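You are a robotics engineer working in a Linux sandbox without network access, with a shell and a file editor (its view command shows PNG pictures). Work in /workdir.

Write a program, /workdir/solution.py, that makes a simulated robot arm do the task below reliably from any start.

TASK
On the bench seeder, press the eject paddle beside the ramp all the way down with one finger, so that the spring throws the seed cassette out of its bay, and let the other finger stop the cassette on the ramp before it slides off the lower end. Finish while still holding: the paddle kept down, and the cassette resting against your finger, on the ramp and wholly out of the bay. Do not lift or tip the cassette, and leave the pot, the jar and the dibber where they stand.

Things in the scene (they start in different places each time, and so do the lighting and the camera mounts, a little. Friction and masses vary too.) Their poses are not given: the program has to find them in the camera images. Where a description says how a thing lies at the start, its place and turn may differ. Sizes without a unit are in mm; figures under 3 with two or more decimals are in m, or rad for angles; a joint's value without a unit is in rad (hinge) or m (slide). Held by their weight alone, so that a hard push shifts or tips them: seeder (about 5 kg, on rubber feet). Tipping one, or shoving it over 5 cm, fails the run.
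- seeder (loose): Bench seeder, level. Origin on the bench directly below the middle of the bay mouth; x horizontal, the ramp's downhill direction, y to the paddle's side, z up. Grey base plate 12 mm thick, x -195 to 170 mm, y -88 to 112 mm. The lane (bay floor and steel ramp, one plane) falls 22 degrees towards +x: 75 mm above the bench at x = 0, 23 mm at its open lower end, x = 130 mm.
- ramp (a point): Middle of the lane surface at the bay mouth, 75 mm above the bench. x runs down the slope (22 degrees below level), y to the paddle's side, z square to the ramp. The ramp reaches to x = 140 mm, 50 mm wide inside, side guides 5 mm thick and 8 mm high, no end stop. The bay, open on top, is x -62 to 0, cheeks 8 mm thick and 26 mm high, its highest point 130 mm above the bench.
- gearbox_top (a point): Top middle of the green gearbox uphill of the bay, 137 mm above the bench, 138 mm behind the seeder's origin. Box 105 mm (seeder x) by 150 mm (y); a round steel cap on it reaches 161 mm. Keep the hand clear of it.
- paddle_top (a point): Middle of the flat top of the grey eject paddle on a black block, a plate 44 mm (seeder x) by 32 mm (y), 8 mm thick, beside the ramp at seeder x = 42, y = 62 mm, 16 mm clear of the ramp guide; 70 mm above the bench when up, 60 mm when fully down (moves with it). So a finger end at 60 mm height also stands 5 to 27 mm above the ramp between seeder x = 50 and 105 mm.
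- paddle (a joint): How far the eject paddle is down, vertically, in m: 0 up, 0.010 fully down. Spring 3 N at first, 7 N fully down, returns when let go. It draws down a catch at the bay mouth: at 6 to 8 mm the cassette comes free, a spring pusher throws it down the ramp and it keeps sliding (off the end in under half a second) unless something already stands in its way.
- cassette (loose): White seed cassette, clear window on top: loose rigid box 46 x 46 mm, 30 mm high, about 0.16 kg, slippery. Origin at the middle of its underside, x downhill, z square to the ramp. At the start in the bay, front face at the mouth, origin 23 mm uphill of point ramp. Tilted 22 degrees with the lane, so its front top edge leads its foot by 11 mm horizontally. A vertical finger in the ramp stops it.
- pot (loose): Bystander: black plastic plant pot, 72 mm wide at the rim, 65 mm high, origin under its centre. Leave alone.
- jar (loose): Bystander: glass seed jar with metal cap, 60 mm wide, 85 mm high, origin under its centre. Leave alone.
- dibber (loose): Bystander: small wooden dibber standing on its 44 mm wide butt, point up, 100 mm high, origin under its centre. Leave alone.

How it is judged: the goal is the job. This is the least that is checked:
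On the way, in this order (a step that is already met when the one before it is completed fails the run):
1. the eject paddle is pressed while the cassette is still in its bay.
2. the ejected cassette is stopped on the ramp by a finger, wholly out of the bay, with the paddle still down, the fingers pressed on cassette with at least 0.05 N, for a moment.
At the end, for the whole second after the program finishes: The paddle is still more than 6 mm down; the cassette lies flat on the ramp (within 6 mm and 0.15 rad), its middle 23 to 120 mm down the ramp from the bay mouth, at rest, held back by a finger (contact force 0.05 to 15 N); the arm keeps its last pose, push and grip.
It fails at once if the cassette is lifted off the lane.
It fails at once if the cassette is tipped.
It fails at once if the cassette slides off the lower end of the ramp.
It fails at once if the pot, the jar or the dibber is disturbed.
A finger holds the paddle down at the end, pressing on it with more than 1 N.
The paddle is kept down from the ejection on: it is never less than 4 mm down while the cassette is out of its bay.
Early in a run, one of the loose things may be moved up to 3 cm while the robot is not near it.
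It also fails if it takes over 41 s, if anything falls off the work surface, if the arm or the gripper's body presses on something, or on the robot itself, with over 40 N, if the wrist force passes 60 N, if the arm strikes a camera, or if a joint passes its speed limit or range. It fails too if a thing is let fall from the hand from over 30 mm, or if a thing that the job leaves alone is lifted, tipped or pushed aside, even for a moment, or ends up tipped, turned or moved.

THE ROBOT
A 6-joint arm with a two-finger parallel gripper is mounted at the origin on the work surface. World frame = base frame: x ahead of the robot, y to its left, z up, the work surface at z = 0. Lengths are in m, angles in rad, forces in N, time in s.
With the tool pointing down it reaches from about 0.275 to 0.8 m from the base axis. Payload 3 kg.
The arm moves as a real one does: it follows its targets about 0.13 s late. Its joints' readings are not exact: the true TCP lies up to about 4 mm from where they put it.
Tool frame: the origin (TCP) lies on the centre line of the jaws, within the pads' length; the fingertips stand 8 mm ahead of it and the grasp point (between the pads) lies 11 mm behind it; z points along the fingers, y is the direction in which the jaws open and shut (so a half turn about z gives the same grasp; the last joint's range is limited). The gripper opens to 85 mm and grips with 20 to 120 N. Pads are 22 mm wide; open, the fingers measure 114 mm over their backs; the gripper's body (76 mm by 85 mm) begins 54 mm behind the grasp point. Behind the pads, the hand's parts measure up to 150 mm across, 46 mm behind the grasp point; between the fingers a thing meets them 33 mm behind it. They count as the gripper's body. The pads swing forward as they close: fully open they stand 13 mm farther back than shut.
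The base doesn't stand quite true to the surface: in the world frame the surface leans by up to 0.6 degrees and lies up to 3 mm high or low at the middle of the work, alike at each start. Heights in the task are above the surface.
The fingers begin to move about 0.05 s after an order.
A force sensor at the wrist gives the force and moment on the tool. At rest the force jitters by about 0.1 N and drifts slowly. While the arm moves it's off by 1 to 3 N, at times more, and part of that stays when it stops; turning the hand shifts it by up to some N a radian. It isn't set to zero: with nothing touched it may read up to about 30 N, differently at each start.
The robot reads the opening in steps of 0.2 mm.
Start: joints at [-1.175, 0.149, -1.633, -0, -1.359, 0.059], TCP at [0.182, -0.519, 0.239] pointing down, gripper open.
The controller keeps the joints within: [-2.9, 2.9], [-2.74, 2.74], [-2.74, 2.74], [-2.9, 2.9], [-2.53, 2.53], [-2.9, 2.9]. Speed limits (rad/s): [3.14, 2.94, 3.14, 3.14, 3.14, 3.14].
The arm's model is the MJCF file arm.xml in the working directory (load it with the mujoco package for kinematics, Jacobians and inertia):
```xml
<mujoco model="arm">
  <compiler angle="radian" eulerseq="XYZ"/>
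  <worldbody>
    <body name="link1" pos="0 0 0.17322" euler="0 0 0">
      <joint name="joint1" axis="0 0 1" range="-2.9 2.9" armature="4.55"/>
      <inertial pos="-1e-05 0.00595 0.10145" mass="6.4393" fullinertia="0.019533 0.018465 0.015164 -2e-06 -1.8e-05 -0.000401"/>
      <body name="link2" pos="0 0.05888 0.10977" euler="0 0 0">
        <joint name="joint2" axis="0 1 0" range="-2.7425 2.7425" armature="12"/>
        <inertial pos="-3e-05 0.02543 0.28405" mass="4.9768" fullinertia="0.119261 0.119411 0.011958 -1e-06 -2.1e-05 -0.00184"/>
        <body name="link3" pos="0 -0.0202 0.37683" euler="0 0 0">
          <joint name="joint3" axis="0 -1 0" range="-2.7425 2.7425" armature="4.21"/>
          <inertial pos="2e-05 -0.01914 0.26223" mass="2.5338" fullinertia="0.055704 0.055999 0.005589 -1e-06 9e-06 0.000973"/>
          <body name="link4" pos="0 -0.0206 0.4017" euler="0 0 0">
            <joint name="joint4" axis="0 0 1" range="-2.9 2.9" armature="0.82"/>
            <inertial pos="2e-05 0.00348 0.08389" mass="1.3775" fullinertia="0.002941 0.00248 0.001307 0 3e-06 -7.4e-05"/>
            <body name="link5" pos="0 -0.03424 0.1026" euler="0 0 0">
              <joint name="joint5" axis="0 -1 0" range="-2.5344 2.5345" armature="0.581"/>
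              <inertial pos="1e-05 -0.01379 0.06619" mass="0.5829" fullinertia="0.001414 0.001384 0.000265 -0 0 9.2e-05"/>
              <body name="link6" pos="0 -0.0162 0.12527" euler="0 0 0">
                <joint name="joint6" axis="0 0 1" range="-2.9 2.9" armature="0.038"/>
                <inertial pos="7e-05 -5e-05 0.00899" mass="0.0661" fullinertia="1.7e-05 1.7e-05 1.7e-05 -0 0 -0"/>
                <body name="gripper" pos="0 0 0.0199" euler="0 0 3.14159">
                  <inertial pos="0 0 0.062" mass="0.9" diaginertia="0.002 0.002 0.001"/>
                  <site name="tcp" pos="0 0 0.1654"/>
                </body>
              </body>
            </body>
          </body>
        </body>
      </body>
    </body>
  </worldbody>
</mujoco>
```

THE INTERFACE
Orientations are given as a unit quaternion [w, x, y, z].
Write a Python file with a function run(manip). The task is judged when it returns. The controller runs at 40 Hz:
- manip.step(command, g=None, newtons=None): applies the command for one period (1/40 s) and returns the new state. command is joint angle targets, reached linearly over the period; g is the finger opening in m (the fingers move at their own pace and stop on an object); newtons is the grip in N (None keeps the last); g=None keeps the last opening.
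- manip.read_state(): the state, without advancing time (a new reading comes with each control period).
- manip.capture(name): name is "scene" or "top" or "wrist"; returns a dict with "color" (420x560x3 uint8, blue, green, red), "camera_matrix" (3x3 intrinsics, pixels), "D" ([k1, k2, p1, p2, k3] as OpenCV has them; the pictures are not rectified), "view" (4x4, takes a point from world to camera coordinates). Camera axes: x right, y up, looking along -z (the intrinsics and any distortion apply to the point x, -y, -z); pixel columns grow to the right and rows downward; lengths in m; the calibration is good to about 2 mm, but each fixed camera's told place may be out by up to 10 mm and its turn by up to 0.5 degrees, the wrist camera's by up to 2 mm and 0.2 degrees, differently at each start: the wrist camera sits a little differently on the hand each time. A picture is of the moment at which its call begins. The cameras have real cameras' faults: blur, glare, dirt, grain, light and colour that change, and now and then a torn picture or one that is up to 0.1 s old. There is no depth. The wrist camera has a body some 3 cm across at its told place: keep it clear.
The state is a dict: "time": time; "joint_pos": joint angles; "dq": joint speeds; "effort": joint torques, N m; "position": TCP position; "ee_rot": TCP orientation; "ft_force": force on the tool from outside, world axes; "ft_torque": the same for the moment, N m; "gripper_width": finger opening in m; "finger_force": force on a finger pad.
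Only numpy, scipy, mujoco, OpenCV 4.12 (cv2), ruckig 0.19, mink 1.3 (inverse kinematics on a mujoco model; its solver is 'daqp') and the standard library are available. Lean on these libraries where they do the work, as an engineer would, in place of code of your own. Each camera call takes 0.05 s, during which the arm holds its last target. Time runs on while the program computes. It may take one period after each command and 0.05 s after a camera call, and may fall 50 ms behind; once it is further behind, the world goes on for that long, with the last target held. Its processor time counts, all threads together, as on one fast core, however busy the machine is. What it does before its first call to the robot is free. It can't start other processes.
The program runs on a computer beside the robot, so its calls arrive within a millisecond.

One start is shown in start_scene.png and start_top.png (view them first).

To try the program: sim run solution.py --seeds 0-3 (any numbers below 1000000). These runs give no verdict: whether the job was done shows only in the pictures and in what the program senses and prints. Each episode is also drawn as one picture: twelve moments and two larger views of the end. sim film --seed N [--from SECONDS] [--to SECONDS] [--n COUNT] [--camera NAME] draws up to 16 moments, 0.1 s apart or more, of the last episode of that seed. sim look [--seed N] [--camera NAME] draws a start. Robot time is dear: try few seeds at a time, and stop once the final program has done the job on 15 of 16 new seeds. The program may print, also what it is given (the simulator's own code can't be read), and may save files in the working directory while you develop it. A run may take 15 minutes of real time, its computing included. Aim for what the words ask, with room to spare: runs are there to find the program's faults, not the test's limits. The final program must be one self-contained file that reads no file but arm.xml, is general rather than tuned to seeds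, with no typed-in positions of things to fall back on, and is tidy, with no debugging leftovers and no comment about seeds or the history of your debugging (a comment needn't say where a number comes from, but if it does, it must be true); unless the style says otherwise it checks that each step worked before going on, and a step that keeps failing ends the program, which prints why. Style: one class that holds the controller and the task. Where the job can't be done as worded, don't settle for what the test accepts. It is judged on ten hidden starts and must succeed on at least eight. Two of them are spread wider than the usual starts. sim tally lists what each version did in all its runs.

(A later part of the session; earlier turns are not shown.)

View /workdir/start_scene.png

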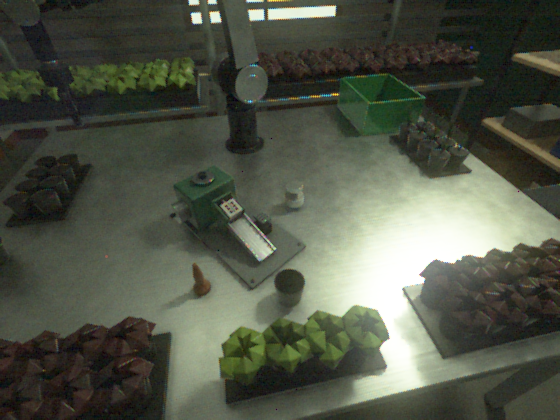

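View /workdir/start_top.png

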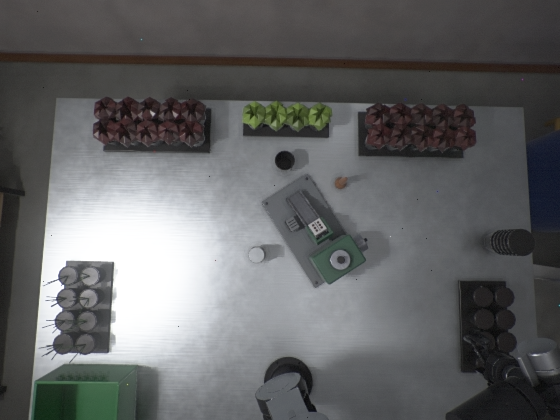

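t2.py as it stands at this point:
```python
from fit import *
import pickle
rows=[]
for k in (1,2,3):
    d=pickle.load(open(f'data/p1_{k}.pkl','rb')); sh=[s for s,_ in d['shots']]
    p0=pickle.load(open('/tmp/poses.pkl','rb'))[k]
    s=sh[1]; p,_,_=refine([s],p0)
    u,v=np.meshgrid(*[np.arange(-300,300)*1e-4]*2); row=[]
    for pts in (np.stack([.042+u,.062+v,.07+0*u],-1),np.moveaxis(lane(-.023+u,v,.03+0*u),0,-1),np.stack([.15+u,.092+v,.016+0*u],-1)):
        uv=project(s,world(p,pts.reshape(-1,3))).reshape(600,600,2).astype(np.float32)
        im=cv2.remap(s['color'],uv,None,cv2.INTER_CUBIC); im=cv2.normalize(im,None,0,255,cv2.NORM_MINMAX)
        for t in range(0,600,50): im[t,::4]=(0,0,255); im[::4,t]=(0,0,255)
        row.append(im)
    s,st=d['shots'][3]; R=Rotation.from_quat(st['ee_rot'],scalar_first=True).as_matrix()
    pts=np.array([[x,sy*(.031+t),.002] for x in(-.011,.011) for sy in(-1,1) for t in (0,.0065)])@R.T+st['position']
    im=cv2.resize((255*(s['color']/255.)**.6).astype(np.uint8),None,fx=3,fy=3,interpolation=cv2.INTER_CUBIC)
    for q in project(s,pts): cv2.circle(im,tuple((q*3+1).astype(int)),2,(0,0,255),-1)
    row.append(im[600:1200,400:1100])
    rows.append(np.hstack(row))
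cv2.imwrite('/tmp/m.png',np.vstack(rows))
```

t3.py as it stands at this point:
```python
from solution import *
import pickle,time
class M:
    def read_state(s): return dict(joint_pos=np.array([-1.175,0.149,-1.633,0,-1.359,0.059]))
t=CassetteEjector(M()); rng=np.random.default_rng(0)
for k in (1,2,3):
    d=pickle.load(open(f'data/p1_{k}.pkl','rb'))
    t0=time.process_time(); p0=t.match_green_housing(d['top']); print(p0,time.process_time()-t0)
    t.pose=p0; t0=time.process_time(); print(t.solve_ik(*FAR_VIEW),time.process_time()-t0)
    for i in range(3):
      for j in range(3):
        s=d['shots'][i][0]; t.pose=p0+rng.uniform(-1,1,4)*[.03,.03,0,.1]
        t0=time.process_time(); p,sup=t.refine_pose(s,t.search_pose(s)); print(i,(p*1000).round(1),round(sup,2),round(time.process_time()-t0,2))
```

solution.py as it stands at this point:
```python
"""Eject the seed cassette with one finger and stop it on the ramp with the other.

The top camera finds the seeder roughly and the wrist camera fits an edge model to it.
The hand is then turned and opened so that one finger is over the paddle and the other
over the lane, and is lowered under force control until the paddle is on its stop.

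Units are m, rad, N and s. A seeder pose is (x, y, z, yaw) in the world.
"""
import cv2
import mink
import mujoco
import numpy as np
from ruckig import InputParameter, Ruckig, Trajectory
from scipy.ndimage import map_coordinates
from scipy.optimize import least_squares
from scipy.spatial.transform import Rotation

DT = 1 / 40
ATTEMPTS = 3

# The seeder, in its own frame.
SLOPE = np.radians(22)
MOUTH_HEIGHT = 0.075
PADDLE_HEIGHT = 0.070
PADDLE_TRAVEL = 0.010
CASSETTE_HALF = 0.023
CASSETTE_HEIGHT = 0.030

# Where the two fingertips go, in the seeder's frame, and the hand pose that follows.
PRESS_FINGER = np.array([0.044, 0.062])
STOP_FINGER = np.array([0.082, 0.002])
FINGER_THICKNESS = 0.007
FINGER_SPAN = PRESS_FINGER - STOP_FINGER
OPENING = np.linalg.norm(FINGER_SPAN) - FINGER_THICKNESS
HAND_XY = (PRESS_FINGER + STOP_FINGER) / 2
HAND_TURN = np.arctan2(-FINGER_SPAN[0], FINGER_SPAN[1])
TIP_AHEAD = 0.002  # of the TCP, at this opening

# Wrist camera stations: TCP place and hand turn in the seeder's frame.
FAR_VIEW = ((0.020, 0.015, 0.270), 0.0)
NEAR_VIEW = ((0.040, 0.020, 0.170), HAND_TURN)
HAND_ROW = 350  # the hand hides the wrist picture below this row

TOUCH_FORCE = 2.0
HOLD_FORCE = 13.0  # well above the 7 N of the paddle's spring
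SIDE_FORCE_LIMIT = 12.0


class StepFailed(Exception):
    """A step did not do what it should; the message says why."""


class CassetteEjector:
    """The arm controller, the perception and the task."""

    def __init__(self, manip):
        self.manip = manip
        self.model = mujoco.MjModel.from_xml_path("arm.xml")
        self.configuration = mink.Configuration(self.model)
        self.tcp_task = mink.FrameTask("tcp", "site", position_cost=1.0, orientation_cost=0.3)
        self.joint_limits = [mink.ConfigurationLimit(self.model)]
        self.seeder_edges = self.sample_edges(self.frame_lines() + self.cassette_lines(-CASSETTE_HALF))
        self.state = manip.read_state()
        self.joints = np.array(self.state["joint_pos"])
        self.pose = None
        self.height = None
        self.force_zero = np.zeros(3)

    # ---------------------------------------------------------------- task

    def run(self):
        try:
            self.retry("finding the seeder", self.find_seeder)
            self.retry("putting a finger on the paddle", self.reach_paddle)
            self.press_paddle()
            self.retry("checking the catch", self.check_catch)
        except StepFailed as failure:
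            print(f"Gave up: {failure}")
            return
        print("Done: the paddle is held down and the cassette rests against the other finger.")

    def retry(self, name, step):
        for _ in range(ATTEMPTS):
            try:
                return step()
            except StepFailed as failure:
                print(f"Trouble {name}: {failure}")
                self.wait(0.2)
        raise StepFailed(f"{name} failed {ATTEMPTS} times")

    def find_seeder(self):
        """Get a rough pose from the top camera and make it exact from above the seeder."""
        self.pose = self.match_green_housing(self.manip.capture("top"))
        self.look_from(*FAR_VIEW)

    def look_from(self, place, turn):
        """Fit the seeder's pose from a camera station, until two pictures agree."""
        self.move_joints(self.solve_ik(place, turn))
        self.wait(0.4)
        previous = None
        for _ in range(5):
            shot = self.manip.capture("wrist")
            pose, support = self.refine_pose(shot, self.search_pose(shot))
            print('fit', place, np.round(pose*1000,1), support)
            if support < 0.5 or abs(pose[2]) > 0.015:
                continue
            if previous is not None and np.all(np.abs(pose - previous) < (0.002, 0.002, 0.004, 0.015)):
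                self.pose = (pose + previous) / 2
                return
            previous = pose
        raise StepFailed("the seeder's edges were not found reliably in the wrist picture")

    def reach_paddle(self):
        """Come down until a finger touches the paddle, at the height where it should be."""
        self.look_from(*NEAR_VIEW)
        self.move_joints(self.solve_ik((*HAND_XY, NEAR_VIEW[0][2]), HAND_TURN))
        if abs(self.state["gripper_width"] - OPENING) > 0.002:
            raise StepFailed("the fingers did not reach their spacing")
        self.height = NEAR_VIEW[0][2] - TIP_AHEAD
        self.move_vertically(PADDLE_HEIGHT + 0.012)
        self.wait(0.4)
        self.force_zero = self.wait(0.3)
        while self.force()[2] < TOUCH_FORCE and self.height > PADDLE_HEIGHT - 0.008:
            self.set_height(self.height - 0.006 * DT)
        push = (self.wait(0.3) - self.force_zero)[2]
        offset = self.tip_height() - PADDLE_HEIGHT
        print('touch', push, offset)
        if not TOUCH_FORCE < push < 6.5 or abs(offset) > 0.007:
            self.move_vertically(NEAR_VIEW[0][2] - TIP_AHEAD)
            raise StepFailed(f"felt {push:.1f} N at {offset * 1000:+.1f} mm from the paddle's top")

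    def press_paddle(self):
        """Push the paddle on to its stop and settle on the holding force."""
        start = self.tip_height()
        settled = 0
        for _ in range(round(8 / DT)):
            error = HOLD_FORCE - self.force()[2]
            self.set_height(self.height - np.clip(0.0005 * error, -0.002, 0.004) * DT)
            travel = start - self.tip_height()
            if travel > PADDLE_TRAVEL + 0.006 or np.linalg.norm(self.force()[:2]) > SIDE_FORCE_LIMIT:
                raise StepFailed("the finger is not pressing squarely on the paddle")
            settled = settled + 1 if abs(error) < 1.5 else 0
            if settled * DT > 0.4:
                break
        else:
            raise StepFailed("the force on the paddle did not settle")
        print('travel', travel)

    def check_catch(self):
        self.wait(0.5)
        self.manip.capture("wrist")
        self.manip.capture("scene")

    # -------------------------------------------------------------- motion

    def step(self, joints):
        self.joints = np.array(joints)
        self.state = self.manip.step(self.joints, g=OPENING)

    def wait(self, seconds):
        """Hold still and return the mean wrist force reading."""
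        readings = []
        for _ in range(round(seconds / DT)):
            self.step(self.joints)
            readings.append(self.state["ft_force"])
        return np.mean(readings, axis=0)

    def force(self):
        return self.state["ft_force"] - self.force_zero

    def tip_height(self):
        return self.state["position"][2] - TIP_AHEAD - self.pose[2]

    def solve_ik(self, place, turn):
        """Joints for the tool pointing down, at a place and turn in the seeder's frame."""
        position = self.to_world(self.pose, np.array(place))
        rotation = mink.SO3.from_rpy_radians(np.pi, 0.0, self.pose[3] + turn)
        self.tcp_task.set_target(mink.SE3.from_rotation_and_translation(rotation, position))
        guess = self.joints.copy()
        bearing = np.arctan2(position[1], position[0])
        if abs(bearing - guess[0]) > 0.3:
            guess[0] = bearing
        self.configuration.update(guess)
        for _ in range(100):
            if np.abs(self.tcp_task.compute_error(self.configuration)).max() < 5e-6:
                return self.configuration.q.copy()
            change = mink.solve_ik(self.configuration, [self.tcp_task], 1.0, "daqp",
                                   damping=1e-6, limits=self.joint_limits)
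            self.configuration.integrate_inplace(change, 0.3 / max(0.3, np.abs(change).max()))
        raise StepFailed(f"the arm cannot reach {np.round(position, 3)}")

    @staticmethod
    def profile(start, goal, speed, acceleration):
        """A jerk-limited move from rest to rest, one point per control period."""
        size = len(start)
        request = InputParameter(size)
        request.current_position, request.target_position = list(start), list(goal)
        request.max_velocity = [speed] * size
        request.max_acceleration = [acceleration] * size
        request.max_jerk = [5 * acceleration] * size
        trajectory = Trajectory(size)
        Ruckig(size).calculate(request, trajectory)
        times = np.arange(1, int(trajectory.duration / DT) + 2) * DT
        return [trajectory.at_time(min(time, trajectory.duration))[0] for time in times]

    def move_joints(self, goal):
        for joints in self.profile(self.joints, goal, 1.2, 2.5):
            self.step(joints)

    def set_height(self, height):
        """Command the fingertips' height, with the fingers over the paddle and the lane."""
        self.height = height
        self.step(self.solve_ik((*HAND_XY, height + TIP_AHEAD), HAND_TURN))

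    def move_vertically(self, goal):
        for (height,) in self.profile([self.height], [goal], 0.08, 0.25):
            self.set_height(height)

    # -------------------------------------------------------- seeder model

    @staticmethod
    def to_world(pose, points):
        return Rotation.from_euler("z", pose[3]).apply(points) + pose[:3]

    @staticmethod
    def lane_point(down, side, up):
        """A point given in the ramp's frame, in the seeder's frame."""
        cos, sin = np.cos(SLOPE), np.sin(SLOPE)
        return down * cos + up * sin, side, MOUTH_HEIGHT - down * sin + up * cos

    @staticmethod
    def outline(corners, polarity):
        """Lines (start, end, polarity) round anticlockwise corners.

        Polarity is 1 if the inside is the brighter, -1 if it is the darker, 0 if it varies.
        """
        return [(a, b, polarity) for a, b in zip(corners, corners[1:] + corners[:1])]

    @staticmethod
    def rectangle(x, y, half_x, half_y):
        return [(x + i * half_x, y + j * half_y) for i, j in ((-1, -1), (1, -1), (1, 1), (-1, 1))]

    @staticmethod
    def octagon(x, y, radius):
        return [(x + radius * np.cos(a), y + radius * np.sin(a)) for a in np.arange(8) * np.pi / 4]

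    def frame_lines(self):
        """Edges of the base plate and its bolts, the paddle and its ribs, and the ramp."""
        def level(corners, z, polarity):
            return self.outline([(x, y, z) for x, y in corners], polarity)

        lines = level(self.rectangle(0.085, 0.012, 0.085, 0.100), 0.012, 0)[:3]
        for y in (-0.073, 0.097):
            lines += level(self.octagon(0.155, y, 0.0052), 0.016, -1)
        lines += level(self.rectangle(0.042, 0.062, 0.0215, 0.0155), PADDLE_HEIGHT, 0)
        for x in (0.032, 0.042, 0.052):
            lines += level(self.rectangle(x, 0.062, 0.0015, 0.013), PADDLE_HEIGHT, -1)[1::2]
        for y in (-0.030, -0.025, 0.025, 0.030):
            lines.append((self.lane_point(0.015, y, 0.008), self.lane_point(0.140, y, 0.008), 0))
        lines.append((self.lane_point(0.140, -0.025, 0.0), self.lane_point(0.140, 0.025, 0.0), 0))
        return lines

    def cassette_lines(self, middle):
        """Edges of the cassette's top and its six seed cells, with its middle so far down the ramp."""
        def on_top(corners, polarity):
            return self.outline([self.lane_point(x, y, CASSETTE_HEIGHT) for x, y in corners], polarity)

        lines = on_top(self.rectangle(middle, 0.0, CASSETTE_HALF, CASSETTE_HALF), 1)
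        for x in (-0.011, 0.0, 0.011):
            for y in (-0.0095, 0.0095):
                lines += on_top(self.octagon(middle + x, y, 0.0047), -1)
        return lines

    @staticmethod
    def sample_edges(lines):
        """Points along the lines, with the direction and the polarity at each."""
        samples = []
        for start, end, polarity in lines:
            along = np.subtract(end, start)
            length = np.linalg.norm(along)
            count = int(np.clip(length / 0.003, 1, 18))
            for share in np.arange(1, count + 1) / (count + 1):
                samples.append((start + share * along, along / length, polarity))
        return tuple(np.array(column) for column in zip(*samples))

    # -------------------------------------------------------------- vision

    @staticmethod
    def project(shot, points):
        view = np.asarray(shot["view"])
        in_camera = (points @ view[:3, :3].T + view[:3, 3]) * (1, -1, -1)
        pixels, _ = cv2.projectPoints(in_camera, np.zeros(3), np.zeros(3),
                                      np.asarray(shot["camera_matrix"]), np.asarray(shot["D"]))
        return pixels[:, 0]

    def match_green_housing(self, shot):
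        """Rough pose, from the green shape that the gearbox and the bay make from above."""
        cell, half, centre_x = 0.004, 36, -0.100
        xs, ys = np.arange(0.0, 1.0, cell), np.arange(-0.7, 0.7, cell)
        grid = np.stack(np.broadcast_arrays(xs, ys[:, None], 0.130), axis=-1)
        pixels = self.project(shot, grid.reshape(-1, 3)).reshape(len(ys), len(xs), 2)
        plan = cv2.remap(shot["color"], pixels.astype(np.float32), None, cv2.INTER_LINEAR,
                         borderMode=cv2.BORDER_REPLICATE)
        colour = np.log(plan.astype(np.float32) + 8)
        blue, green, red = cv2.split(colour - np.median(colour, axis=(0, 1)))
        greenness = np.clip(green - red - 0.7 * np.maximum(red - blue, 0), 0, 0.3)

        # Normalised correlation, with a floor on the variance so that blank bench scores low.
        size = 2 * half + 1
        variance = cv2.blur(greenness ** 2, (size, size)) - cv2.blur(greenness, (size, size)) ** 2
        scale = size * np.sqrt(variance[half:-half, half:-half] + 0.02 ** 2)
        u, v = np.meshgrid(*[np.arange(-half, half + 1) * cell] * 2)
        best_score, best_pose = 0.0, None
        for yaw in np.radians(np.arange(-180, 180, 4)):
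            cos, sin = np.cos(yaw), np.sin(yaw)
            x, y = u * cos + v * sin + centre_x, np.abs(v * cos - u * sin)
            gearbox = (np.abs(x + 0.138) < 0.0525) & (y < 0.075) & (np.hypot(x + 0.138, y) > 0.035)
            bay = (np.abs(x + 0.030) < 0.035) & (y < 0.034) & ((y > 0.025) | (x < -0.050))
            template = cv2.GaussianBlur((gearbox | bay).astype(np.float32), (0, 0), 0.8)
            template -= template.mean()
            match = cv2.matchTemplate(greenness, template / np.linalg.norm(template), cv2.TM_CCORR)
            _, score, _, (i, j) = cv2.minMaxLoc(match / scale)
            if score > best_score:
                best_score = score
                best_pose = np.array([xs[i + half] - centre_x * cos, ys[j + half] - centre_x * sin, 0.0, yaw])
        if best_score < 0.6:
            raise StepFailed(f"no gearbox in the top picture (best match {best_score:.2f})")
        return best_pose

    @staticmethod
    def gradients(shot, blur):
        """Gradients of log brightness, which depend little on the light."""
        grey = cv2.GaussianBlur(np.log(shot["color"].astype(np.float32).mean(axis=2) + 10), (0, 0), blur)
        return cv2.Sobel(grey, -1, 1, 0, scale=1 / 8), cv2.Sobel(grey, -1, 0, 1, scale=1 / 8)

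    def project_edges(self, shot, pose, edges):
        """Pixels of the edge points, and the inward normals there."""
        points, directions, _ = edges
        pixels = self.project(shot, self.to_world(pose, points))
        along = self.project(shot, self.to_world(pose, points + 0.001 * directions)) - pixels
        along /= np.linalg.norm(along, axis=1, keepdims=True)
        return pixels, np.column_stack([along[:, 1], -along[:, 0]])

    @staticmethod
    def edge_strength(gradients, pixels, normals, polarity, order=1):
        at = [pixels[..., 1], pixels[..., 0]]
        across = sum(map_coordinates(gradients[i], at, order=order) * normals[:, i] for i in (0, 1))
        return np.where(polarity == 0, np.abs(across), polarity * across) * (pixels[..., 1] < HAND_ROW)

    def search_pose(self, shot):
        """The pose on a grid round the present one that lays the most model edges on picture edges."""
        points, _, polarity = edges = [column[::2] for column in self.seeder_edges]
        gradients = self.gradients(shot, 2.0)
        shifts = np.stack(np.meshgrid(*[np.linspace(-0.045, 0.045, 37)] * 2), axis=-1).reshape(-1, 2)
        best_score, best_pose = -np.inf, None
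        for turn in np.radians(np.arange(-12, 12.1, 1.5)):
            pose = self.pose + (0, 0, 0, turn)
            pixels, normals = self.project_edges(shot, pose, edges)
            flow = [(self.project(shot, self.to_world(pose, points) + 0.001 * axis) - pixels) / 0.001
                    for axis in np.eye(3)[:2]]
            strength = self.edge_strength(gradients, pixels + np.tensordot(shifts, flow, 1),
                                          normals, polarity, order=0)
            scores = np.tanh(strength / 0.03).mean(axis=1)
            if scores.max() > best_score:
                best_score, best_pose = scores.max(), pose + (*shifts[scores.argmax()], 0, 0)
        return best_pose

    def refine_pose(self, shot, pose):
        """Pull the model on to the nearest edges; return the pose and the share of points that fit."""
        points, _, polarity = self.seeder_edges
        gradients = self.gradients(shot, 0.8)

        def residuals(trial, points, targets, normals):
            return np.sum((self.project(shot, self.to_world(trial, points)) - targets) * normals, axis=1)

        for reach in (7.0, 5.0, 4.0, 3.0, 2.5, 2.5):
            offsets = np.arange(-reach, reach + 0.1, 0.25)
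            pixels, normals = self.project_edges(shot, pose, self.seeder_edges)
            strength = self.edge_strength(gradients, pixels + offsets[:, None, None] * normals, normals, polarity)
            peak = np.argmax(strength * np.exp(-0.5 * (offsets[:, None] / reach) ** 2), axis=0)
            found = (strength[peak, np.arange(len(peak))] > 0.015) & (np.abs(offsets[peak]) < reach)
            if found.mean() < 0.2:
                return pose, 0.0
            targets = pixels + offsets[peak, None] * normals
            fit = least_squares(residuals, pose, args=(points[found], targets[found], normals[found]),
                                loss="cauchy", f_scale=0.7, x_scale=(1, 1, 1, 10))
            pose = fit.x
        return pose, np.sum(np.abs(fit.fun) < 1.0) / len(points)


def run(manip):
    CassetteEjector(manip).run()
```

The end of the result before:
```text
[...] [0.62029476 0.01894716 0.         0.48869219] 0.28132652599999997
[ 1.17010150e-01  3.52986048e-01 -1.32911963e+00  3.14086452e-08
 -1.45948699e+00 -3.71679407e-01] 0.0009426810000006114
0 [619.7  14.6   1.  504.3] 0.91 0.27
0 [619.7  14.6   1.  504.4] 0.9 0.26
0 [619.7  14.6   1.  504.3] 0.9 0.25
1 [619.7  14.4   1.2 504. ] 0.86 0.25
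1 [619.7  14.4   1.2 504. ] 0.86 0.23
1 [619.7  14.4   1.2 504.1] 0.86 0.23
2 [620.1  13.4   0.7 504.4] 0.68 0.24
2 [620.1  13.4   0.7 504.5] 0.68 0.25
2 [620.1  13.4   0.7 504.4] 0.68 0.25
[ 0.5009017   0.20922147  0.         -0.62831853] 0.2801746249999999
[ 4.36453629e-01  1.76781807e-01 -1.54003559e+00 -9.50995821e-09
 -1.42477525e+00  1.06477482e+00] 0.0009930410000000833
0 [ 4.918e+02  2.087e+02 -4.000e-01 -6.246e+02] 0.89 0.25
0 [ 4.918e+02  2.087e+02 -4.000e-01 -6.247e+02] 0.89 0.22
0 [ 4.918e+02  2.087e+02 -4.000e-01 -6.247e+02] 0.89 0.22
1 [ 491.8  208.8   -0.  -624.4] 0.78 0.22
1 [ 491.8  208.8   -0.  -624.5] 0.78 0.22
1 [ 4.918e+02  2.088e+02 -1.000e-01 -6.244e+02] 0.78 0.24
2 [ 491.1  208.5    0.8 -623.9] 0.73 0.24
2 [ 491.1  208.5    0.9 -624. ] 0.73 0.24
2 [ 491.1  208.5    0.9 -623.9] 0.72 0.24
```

```bash
cd /workdir; cat solution.py wrap.txt > dev.py; sim run dev.py --seeds 14
cat > plot.py <<'E'
import pickle,sys,numpy as np,mujoco,cv2
d=pickle.load(open(sys.argv[1],'rb')); m=mujoco.MjModel.from_xml_path('arm.xml'); D=mujoco.MjData(m)
np.set_printoptions(precision=2,suppress=True,linewidth=200)
for i,(st,q) in enumerate(d['log']):
    z=st['position'][2]-d['pose'][2]-.002
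    if z<.083 and i%int(sys.argv[2])==0:
        D.qpos[:]=q; mujoco.mj_kinematics(m,D)
        print(f"{st['time']:.3f} z {z*1e3:.2f} cmd {(D.site_xpos[0][2]-d['pose'][2]-.002)*1e3:.2f}",st['ft_force']-d['zero'],st['ft_torque'],round(st['gripper_width']*1e3,1),round(st['finger_force'],2))
E
```

```text
seed 14: ran (15.72 s, 1.18 s of it while the program computed)
  peaks (forces smoothed over 0.04 s; joint_speed as a share of its limit): {'wrist_N': 13.24, 'joint_speed': 0.38}
  printed:
    fit (0.02, 0.015, 0.27) [619.7  14.5   1.  504.1] 0.9088397790055248
    fit (0.02, 0.015, 0.27) [619.7  14.5   1.2 503.9] 0.9033149171270718
    fit (0.04, 0.02, 0.17) [620.4  13.3   0.9 503.1] 0.7458563535911602
    fit (0.04, 0.02, 0.17) [620.4  13.3   0.9 503.6] 0.7513812154696132
    touch 3.188508191592311 -0.0009258778988033706
    travel 0.00965936606163486
    Done: the paddle is held down and the cassette rests against the other finger.
    data/r_4.pkl
seed 14 drawn, picture: /workdir/pics/film_5_14.png
1 run
```

```bash
cd /workdir; python plot.py data/r_4.pkl 3; python -c "
import pickle,cv2,numpy as np
d=pickle.load(open('data/r_4.pkl','rb'))
cv2.imwrite('/tmp/m.png',np.hstack([cv2.resize(d['shots'][-2][1]['color'],None,fx=2,fy=2),cv2.resize(d['shots'][-1][1]['color'][130:340,200:410],None,fx=4,fy=4,interpolation=cv2.INTER_CUBIC)]))"
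```

View /workdir/pics/film_5_14.png

View /tmp/m.png

```text
7.300 z 82.59 cmd 82.00 [-0.01 -0.23 -0.06] [-0.02  0.   -0.07] 64.1 0.0
7.375 z 82.12 cmd 82.00 [ 0.1   0.   -0.23] [-0.03  0.01 -0.08] 64.1 0.0
7.450 z 82.10 cmd 82.00 [-0.31 -0.02 -0.15] [-0.03  0.   -0.08] 64.1 0.0
7.525 z 82.10 cmd 82.00 [ 0.14 -0.09 -0.  ] [-0.03  0.   -0.08] 64.1 0.0
7.600 z 82.10 cmd 82.00 [-0.07  0.06  0.01] [-0.03 -0.   -0.07] 64.1 0.0
7.675 z 82.10 cmd 82.00 [ 0.05 -0.11  0.04] [-0.03  0.01 -0.08] 64.1 0.0
7.750 z 82.10 cmd 82.00 [ 0.23  0.13 -0.12] [-0.03  0.   -0.07] 64.1 0.0
7.825 z 82.10 cmd 82.00 [ 0.    0.08 -0.03] [-0.03  0.   -0.07] 64.1 0.0
7.900 z 82.10 cmd 82.00 [ 0.22 -0.11  0.  ] [-0.03  0.   -0.07] 64.1 0.0
7.975 z 82.10 cmd 82.00 [-0.11 -0.02 -0.02] [-0.03 -0.   -0.07] 64.1 0.0
8.050 z 82.10 cmd 81.85 [ 0.12 -0.04 -0.18] [-0.03  0.01 -0.07] 64.1 0.0
8.125 z 82.10 cmd 81.40 [-0.25 -0.01  0.23] [-0.03  0.01 -0.07] 64.1 0.0
8.200 z 82.10 cmd 80.95 [0.07 0.11 0.03] [-0.03  0.01 -0.07] 64.1 0.0
8.275 z 81.89 cmd 80.50 [ 0.27 -0.11  0.06] [-0.02  0.01 -0.07] 64.1 0.0
8.350 z 80.94 cmd 80.05 [-0.25  0.22  0.39] [-0.02  0.01 -0.07] 64.1 0.0
8.425 z 80.06 cmd 79.60 [-0.35 -0.24  0.43] [-0.03  0.01 -0.07] 64.1 0.0
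8.500 z 79.54 cmd 79.15 [-0.06 -0.02  0.25] [-0.03  0.01 -0.07] 64.1 0.0
8.575 z 79.19 cmd 78.70 [-0.01 -0.02 -0.01] [-0.03  0.01 -0.07] 64.1 0.0
8.650 z 78.85 cmd 78.25 [-0.2  -0.01  0.01] [-0.03  0.   -0.07] 64.1 0.0
8.725 z 78.46 cmd 77.80 [0.1  0.19 0.11] [-0.03  0.01 -0.07] 64.1 0.0
8.800 z 78.04 cmd 77.35 [0.2  0.09 0.36] [-0.04  0.01 -0.08] 64.1 0.0
8.875 z 77.60 cmd 76.90 [0.15 0.01 0.12] [-0.03  0.01 -0.07] 64.1 0.0
8.950 z 77.15 cmd 76.45 [0.03 0.34 0.09] [-0.03  0.01 -0.07] 64.1 0.0
9.025 z 76.71 cmd 76.00 [-0.2   0.36 -0.06] [-0.03  0.01 -0.07] 64.1 0.0
9.100 z 76.26 cmd 75.55 [-0.33  0.09  0.04] [-0.03  0.   -0.07] 64.1 0.0
9.175 z 75.82 cmd 75.10 [ 0.24 -0.06  0.26] [-0.03  0.01 -0.08] 64.1 0.0
9.250 z 75.37 cmd 74.65 [0.03 0.02 0.01] [-0.03  0.01 -0.07] 64.1 0.0
9.325 z 74.92 cmd 74.20 [-0.03  0.06 -0.08] [-0.04  0.01 -0.07] 64.1 0.0
9.400 z 74.47 cmd 73.75 [-0.41 -0.22 -0.15] [-0.03  0.01 -0.07] 64.1 0.0
9.475 z 74.02 cmd 73.30 [0.18 0.05 0.28] [-0.03  0.01 -0.08] 64.1 0.0
9.550 z 73.57 cmd 72.85 [ 0.01 -0.36  0.38] [-0.03  0.01 -0.07] 64.1 0.0
9.625 z 73.12 cmd 72.40 [-0.24  0.02  0.12] [-0.03  0.01 -0.07] 64.1 0.0
9.700 z 72.67 cmd 71.95 [-0.14 -0.15  0.18] [-0.03  0.01 -0.08] 64.1 0.0
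9.775 z 72.22 cmd 71.50 [-0.39  0.    0.1 ] [-0.03  0.   -0.08] 64.1 0.0
9.850 z 71.77 cmd 71.05 [ 0.2   0.07 -0.21] [-0.03  0.   -0.07] 64.1 0.0
9.925 z 71.32 cmd 70.60 [-0.47 -0.05  0.01] [-0.03  0.   -0.07] 64.1 0.0
10.000 z 70.87 cmd 70.15 [-0.12 -0.12  0.22] [-0.02 -0.   -0.07] 64.1 0.0
10.075 z 70.42 cmd 69.70 [-0.03 -0.08 -0.16] [-0.03  0.   -0.08] 64.1 0.0
10.150 z 69.97 cmd 69.25 [ 0.   -0.23  0.17] [-0.03  0.01 -0.07] 64.1 0.0
10.225 z 69.56 cmd 68.80 [-0.61  0.1   2.98] [ 0.03  0.18 -0.07] 64.1 1.5
10.300 z 69.35 cmd 68.80 [-0.87 -0.2   3.17] [ 0.01  0.25 -0.06] 64.1 1.53
10.375 z 69.21 cmd 68.80 [-1.35 -0.1   3.39] [ 0.    0.33 -0.05] 64.1 1.56
10.450 z 69.12 cmd 68.80 [-1.48 -0.26  3.24] [-0.02  0.38 -0.04] 64.1 1.57
10.525 z 69.07 cmd 68.80 [-1.74 -0.37  3.11] [-0.03  0.42 -0.03] 64.1 1.58
10.600 z 69.04 cmd 68.50 [-1.92 -0.72  3.42] [-0.04  0.46 -0.02] 64.1 1.59
10.675 z 68.92 cmd 68.20 [-2.43 -0.43  3.26] [-0.06  0.56 -0.02] 64.1 1.62
10.750 z 68.43 cmd 67.90 [-1.13 -0.09  3.39] [-0.01  0.34 -0.04] 64.1 1.71
10.825 z 68.00 cmd 67.60 [-0.67 -0.12  3.6 ] [ 0.01  0.25 -0.05] 64.1 1.78
10.900 z 67.75 cmd 67.30 [-1.01  0.17  3.95] [ 0.    0.27 -0.05] 64.1 1.83
10.975 z 67.51 cmd 67.00 [-0.93 -0.45  3.82] [-0.01  0.31 -0.05] 64.1 1.87
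11.050 z 67.27 cmd 66.70 [-1.34 -0.22  4.18] [-0.03  0.39 -0.04] 64.1 1.92
11.125 z 67.02 cmd 66.40 [-1.71 -0.36  4.25] [-0.05  0.46 -0.03] 64.1 1.96
11.200 z 66.78 cmd 66.10 [-2.44 -0.66  4.02] [-0.07  0.55 -0.02] 64.1 2.01
11.275 z 66.35 cmd 65.80 [-0.93 -0.4   4.2 ] [-0.02  0.33 -0.05] 64.1 2.1
11.350 z 65.89 cmd 65.50 [-0.32 -0.31  4.58] [-0.01  0.29 -0.05] 64.1 2.18
11.425 z 65.63 cmd 65.20 [-0.71 -0.43  4.61] [-0.02  0.3  -0.05] 64.1 2.23
11.500 z 65.41 cmd 64.90 [-1.19 -0.56  4.45] [-0.02  0.35 -0.04] 64.1 2.28
11.575 z 65.16 cmd 64.60 [-1.37  2.78  4.94] [ 0.63  0.47 -0.14] 64.1 2.33
11.650 z 64.91 cmd 64.30 [-2.16  4.    4.57] [ 0.79  0.59 -0.15] 64.1 2.38
11.725 z 64.66 cmd 64.00 [-2.68  3.77  4.78] [ 0.77  0.68 -0.14] 64.1 2.43
11.800 z 64.35 cmd 63.70 [-1.96  3.98  5.22] [ 0.81  0.53 -0.16] 64.1 2.5
11.875 z 63.82 cmd 63.40 [-1.72  4.38  5.1 ] [ 0.82  0.48 -0.17] 64.1 2.6
11.950 z 63.50 cmd 63.11 [-1.62  4.04  5.63] [ 0.81  0.46 -0.17] 64.1 2.66
12.025 z 63.25 cmd 62.82 [-1.85  4.13  5.49] [ 0.82  0.48 -0.17] 64.1 2.71
12.100 z 62.98 cmd 62.54 [-1.88  3.83  5.06] [ 0.78  0.47 -0.16] 64.1 2.46
12.175 z 62.65 cmd 62.24 [-1.55  3.93  5.16] [ 0.81  0.46 -0.17] 64.1 2.62
12.250 z 62.36 cmd 61.95 [-1.41  5.45  2.51] [ 1.65 -0.69  0.41] 64.1 10.82
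12.325 z 62.18 cmd 61.66 [-1.71  2.92  5.95] [ 0.61  0.53 -0.09] 64.1 3.12
12.400 z 61.98 cmd 61.39 [-0.69  3.08  5.77] [ 0.63  0.27 -0.12] 64.1 3.18
12.475 z 61.81 cmd 61.13 [-0.12  3.25  5.9 ] [ 0.68  0.18 -0.13] 64.1 3.23
12.550 z 61.59 cmd 60.86 [-0.53  3.16  5.65] [ 0.63  0.38 -0.11] 64.1 3.24
12.625 z 61.38 cmd 60.59 [-1.41  2.97  6.32] [ 0.61  0.43 -0.1 ] 64.1 3.26
12.700 z 61.16 cmd 60.35 [-1.17  2.93  6.23] [ 0.62  0.42 -0.1 ] 64.1 3.31
12.775 z 60.96 cmd 60.09 [-2.01  2.71  6.35] [ 0.56  0.62 -0.08] 64.1 3.32
12.850 z 60.56 cmd 59.84 [-0.64  3.23  6.72] [ 0.63  0.37 -0.1 ] 64.1 3.45
12.925 z 60.22 cmd 59.61 [-0.67  3.14  6.15] [ 0.63  0.33 -0.11] 64.1 3.54
13.000 z 60.01 cmd 59.37 [-0.72  3.13  6.89] [ 0.63  0.35 -0.1 ] 64.1 3.57
13.075 z 59.79 cmd 59.14 [-0.95  3.15  6.64] [ 0.63  0.37 -0.1 ] 64.1 3.61
13.150 z 59.57 cmd 58.90 [-0.89  3.44  6.85] [ 0.63  0.36 -0.1 ] 64.1 3.66
13.225 z 59.47 cmd 58.73 [-1.29  3.21  9.86] [ 0.69  0.54 -0.1 ] 64.1 5.19
13.300 z 59.46 cmd 58.62 [-1.14  3.18 10.59] [ 0.71  0.55 -0.11] 64.1 5.48
13.375 z 59.44 cmd 58.54 [-1.49  3.35 11.33] [ 0.73  0.57 -0.1 ] 64.1 5.88
13.450 z 59.43 cmd 58.48 [-1.39  3.36 12.02] [ 0.76  0.59 -0.11] 64.1 6.14
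13.525 z 59.42 cmd 58.45 [-1.15  3.17 12.19] [ 0.75  0.6  -0.1 ] 64.1 6.31
13.600 z 59.42 cmd 58.42 [-1.28  3.35 12.54] [ 0.77  0.6  -0.11] 64.1 6.43
13.675 z 59.42 cmd 58.41 [-1.34  3.19 12.73] [ 0.77  0.61 -0.1 ] 64.1 6.52
13.750 z 59.41 cmd 58.39 [-1.3   3.28 12.78] [ 0.77  0.61 -0.11] 64.1 6.57
13.825 z 59.41 cmd 58.39 [-1.14  3.6  12.65] [ 0.78  0.61 -0.11] 64.1 6.61
13.900 z 59.41 cmd 58.39 [-1.03  3.41 12.91] [ 0.78  0.61 -0.11] 64.1 6.64
13.975 z 59.41 cmd 58.39 [-1.23  3.47 12.78] [ 0.77  0.61 -0.11] 64.1 6.64
14.050 z 59.41 cmd 58.39 [-1.17  3.52 12.79] [ 0.78  0.61 -0.1 ] 64.1 6.64
14.125 z 59.41 cmd 58.39 [-1.27  3.57 12.92] [ 0.78  0.61 -0.11] 64.1 6.64
14.200 z 59.41 cmd 58.39 [-1.2   3.31 12.8 ] [ 0.78  0.61 -0.11] 64.1 6.64
14.275 z 59.41 cmd 58.39 [-1.15  3.74 12.78] [ 0.78  0.61 -0.11] 64.1 6.64
```

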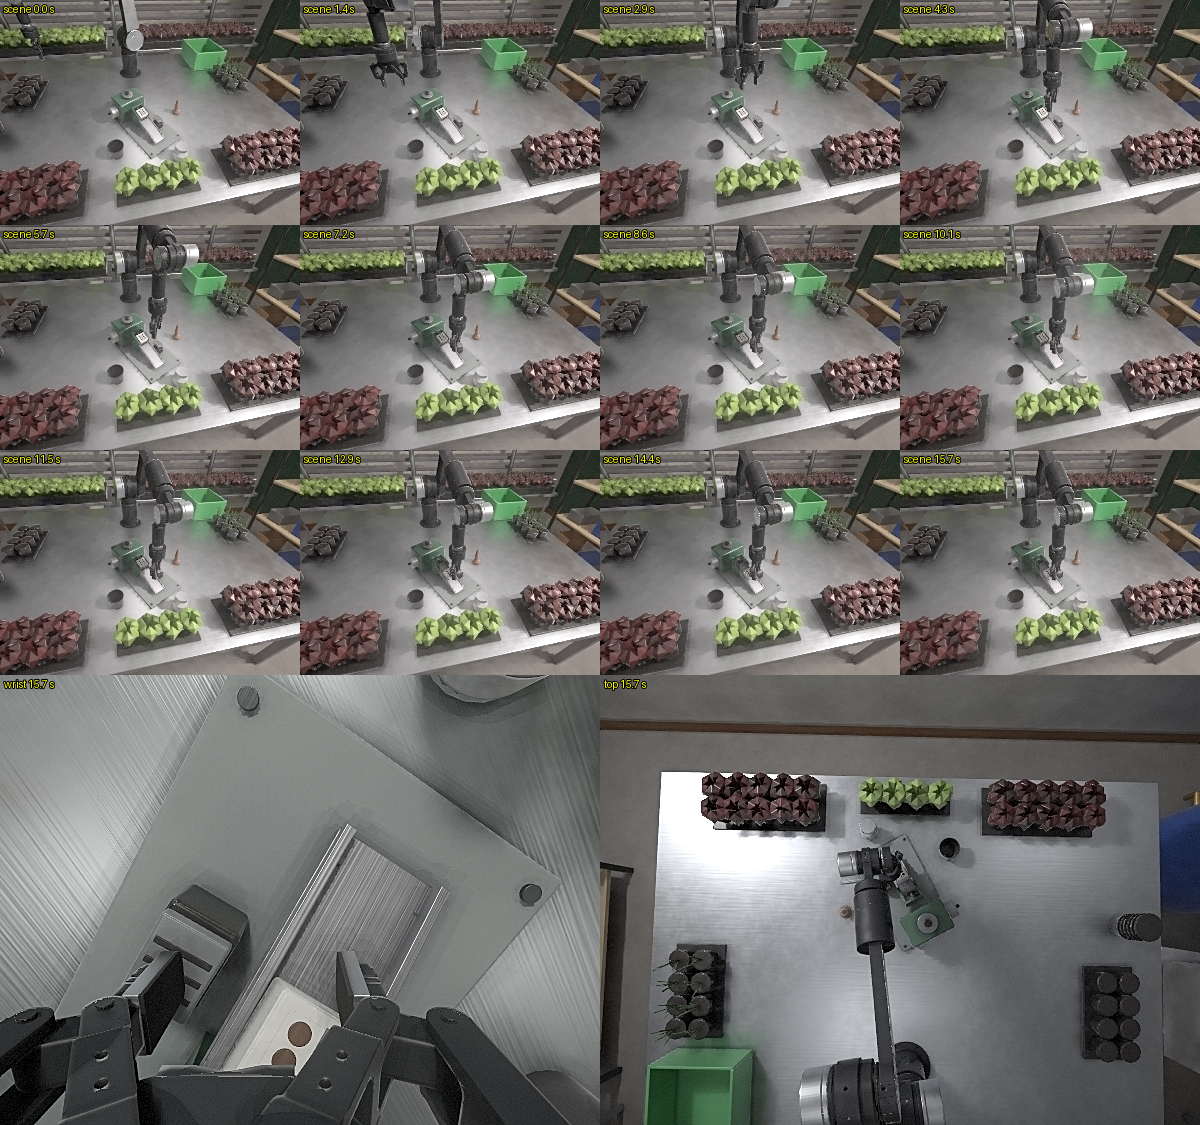

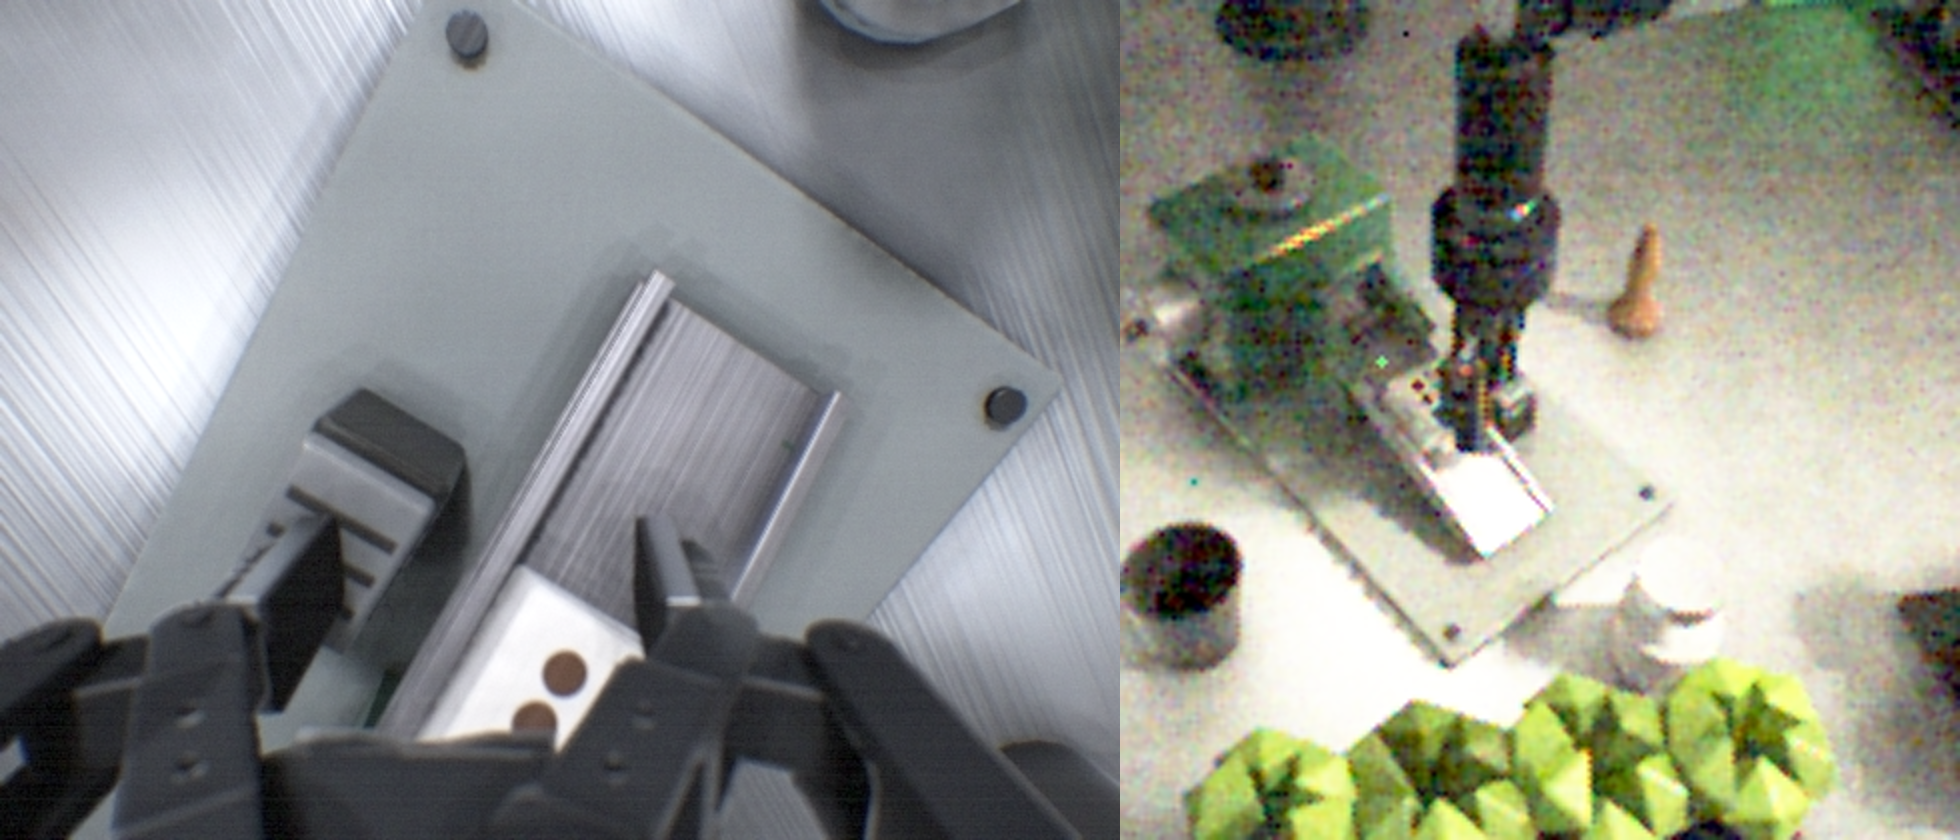

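```bash
cd /workdir; sim film --seed 14 --from 12.05 --to 12.75 --n 8 --camera wrist; python plot.py data/r_4.pkl 1 | awk '$1>12.05 && $1<12.5'
python - <<'E'
s=open('solution.py').read()
s=s.replace('''        self.wait(0.5)
        self.manip.capture("wrist")
        self.manip.capture("scene")
''','''        """Confirm that the cassette lies still at the finger and that the paddle is held."""
        places = []
        for _ in range(2):
            push = (self.wait(0.3) - self.force_zero)[2]
            places.append(self.locate_cassette(self.manip.capture("wrist")))
        if push < PADDLE_SPRING + 2.0:
            raise StepFailed(f"only {push:.1f} N on the paddle")
        if abs(places[1] - places[0]) > 0.001:
            raise StepFailed("the cassette is still moving")
        if abs(places[1] - CAUGHT_AT) > 0.007:
            raise StepFailed(f"the cassette is {places[1] * 1000:.0f} mm down the ramp, not at the finger")
        return places[1], push
''')
s=s.replace('''            self.retry("checking the catch", self.check_catch)
''','''            place, push = self.retry("checking the catch", self.check_catch)
''').replace('''        print("Done: the paddle is held down and the cassette rests against the other finger.")
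''','''        print(f"Done: paddle held down with {push:.1f} N, "
              f"cassette at rest against the other finger, {place * 1000:.1f} mm down the ramp.")
''')
s=s.replace('''PADDLE_TRAVEL = 0.010
''','''PADDLE_TRAVEL = 0.010
PADDLE_SPRING = 7.0  # when fully down
''').replace('''HOLD_FORCE = 13.0  # well above the 7 N of the paddle's spring
SIDE_FORCE_LIMIT = 12.0''','''HOLD_FORCE = 13.0
SIDE_FORCE_LIMIT = 20.0''')
s=s.replace('''FINGER_THICKNESS = 0.007
''','''FINGER_WIDTH = 0.022
FINGER_THICKNESS = 0.007
''').replace('''at this opening
''','''at this opening

# The cassette's middle down the ramp, once its front top edge meets the finger's uphill corner.
STOP_X = STOP_FINGER[0] - (FINGER_WIDTH * np.cos(HAND_TURN) + FINGER_THICKNESS * np.sin(HAND_TURN)) / 2
CAUGHT_AT = (STOP_X - CASSETTE_HEIGHT * np.sin(SLOPE)) / np.cos(SLOPE) - CASSETTE_HALF
''')
s=s.replace('''/ len(points)

''','''/ len(points)

    def locate_cassette(self, shot):
        """How far down the ramp the cassette's middle is, from the part seen between the fingers."""
        points, directions, polarity = self.sample_edges(self.cassette_lines(0.0))
        gradients = self.gradients(shot, 1.5)
        best_score, best_place = 0.0, None
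        for place in np.arange(0.015, 0.120, 0.0005):
            for side in np.linspace(-0.004, 0.004, 9):
                shift = np.subtract(self.lane_point(place, side, 0.0), self.lane_point(0.0, 0.0, 0.0))
                pixels, normals = self.project_edges(shot, self.pose, (points + shift, directions, polarity))
                score = np.tanh(self.edge_strength(gradients, pixels, normals, polarity) / 0.04).sum()
                if score > best_score:
                    best_score, best_place = score, place
        print('cassette', best_score, best_place)
        if best_score < 10:
            raise StepFailed("the cassette is not to be seen on the ramp")
        return best_place

''')
open('solution.py','w').write(s)
E
cat > t4.py <<'E'
from solution import *
import pickle,time,sys
class M:
    def read_state(s): return dict(joint_pos=np.array([-1.175,0.149,-1.633,0,-1.359,0.059]))
t=CassetteEjector(M()); print(CAUGHT_AT)
d=pickle.load(open('data/r_4.pkl','rb')); t.pose=d['pose']
t0=time.process_time(); print(t.locate_cassette(d['shots'][-2][1]),time.process_time()-t0)
for k,p in pickle.load(open('/tmp/poses.pkl','rb')).items():
    t.pose=p
    try: t.locate_cassette(pickle.load(open(f'data/p1_{k}.pkl','rb'))['shots'][3][0])
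    except StepFailed as e: print(e)
E
python t4.py
```

```text
picture: /workdir/pics/part_0_14.png
12.075 z 63.07 cmd 62.63 [-1.73  3.86  5.31] [ 0.81  0.49 -0.17] 64.1 2.74
12.100 z 62.98 cmd 62.54 [-1.88  3.83  5.06] [ 0.78  0.47 -0.16] 64.1 2.46
12.125 z 62.86 cmd 62.44 [-1.78  4.05  4.78] [ 0.8   0.45 -0.17] 64.1 2.59
12.150 z 62.76 cmd 62.34 [-1.79  3.95  5.34] [ 0.79  0.47 -0.17] 64.1 2.61
12.175 z 62.65 cmd 62.24 [-1.55  3.93  5.16] [ 0.81  0.46 -0.17] 64.1 2.62
12.200 z 62.55 cmd 62.14 [-1.54  3.79  5.14] [ 0.79  0.48 -0.17] 64.1 2.65
12.225 z 62.46 cmd 62.05 [-1.41  4.3   5.15] [ 0.8   0.47 -0.17] 64.1 2.66
12.250 z 62.36 cmd 61.95 [-1.41  5.45  2.51] [ 1.65 -0.69  0.41] 64.1 10.82
12.275 z 62.34 cmd 61.85 [-1.91  3.86  5.7 ] [ 0.72  0.51 -0.11] 64.1 2.93
12.300 z 62.22 cmd 61.76 [-1.35  2.94  5.59] [ 0.59  0.54 -0.09] 64.1 3.05
12.325 z 62.18 cmd 61.66 [-1.71  2.92  5.95] [ 0.61  0.53 -0.09] 64.1 3.12
12.350 z 62.11 cmd 61.58 [-1.16  2.82  5.8 ] [ 0.6  0.4 -0.1] 64.1 3.12
12.375 z 62.04 cmd 61.49 [-0.93  3.19  5.74] [ 0.66  0.35 -0.11] 64.1 3.17
12.400 z 61.98 cmd 61.39 [-0.69  3.08  5.77] [ 0.63  0.27 -0.12] 64.1 3.18
12.425 z 61.92 cmd 61.30 [0.14 3.25 5.71] [ 0.69  0.19 -0.12] 64.1 3.21
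12.450 z 61.87 cmd 61.21 [0.25 3.1  6.02] [ 0.67  0.14 -0.12] 64.1 3.22
12.475 z 61.81 cmd 61.13 [-0.12  3.25  5.9 ] [ 0.68  0.18 -0.13] 64.1 3.23
0.04127647525217779
cassette 27.903614095029468 0.10400000000000008
0.10400000000000008 0.27245304000000004
cassette 33.77027598843602 0.10500000000000008
cassette 35.548582490902085 0.10450000000000008
cassette 35.976414987427404 0.10650000000000008
```

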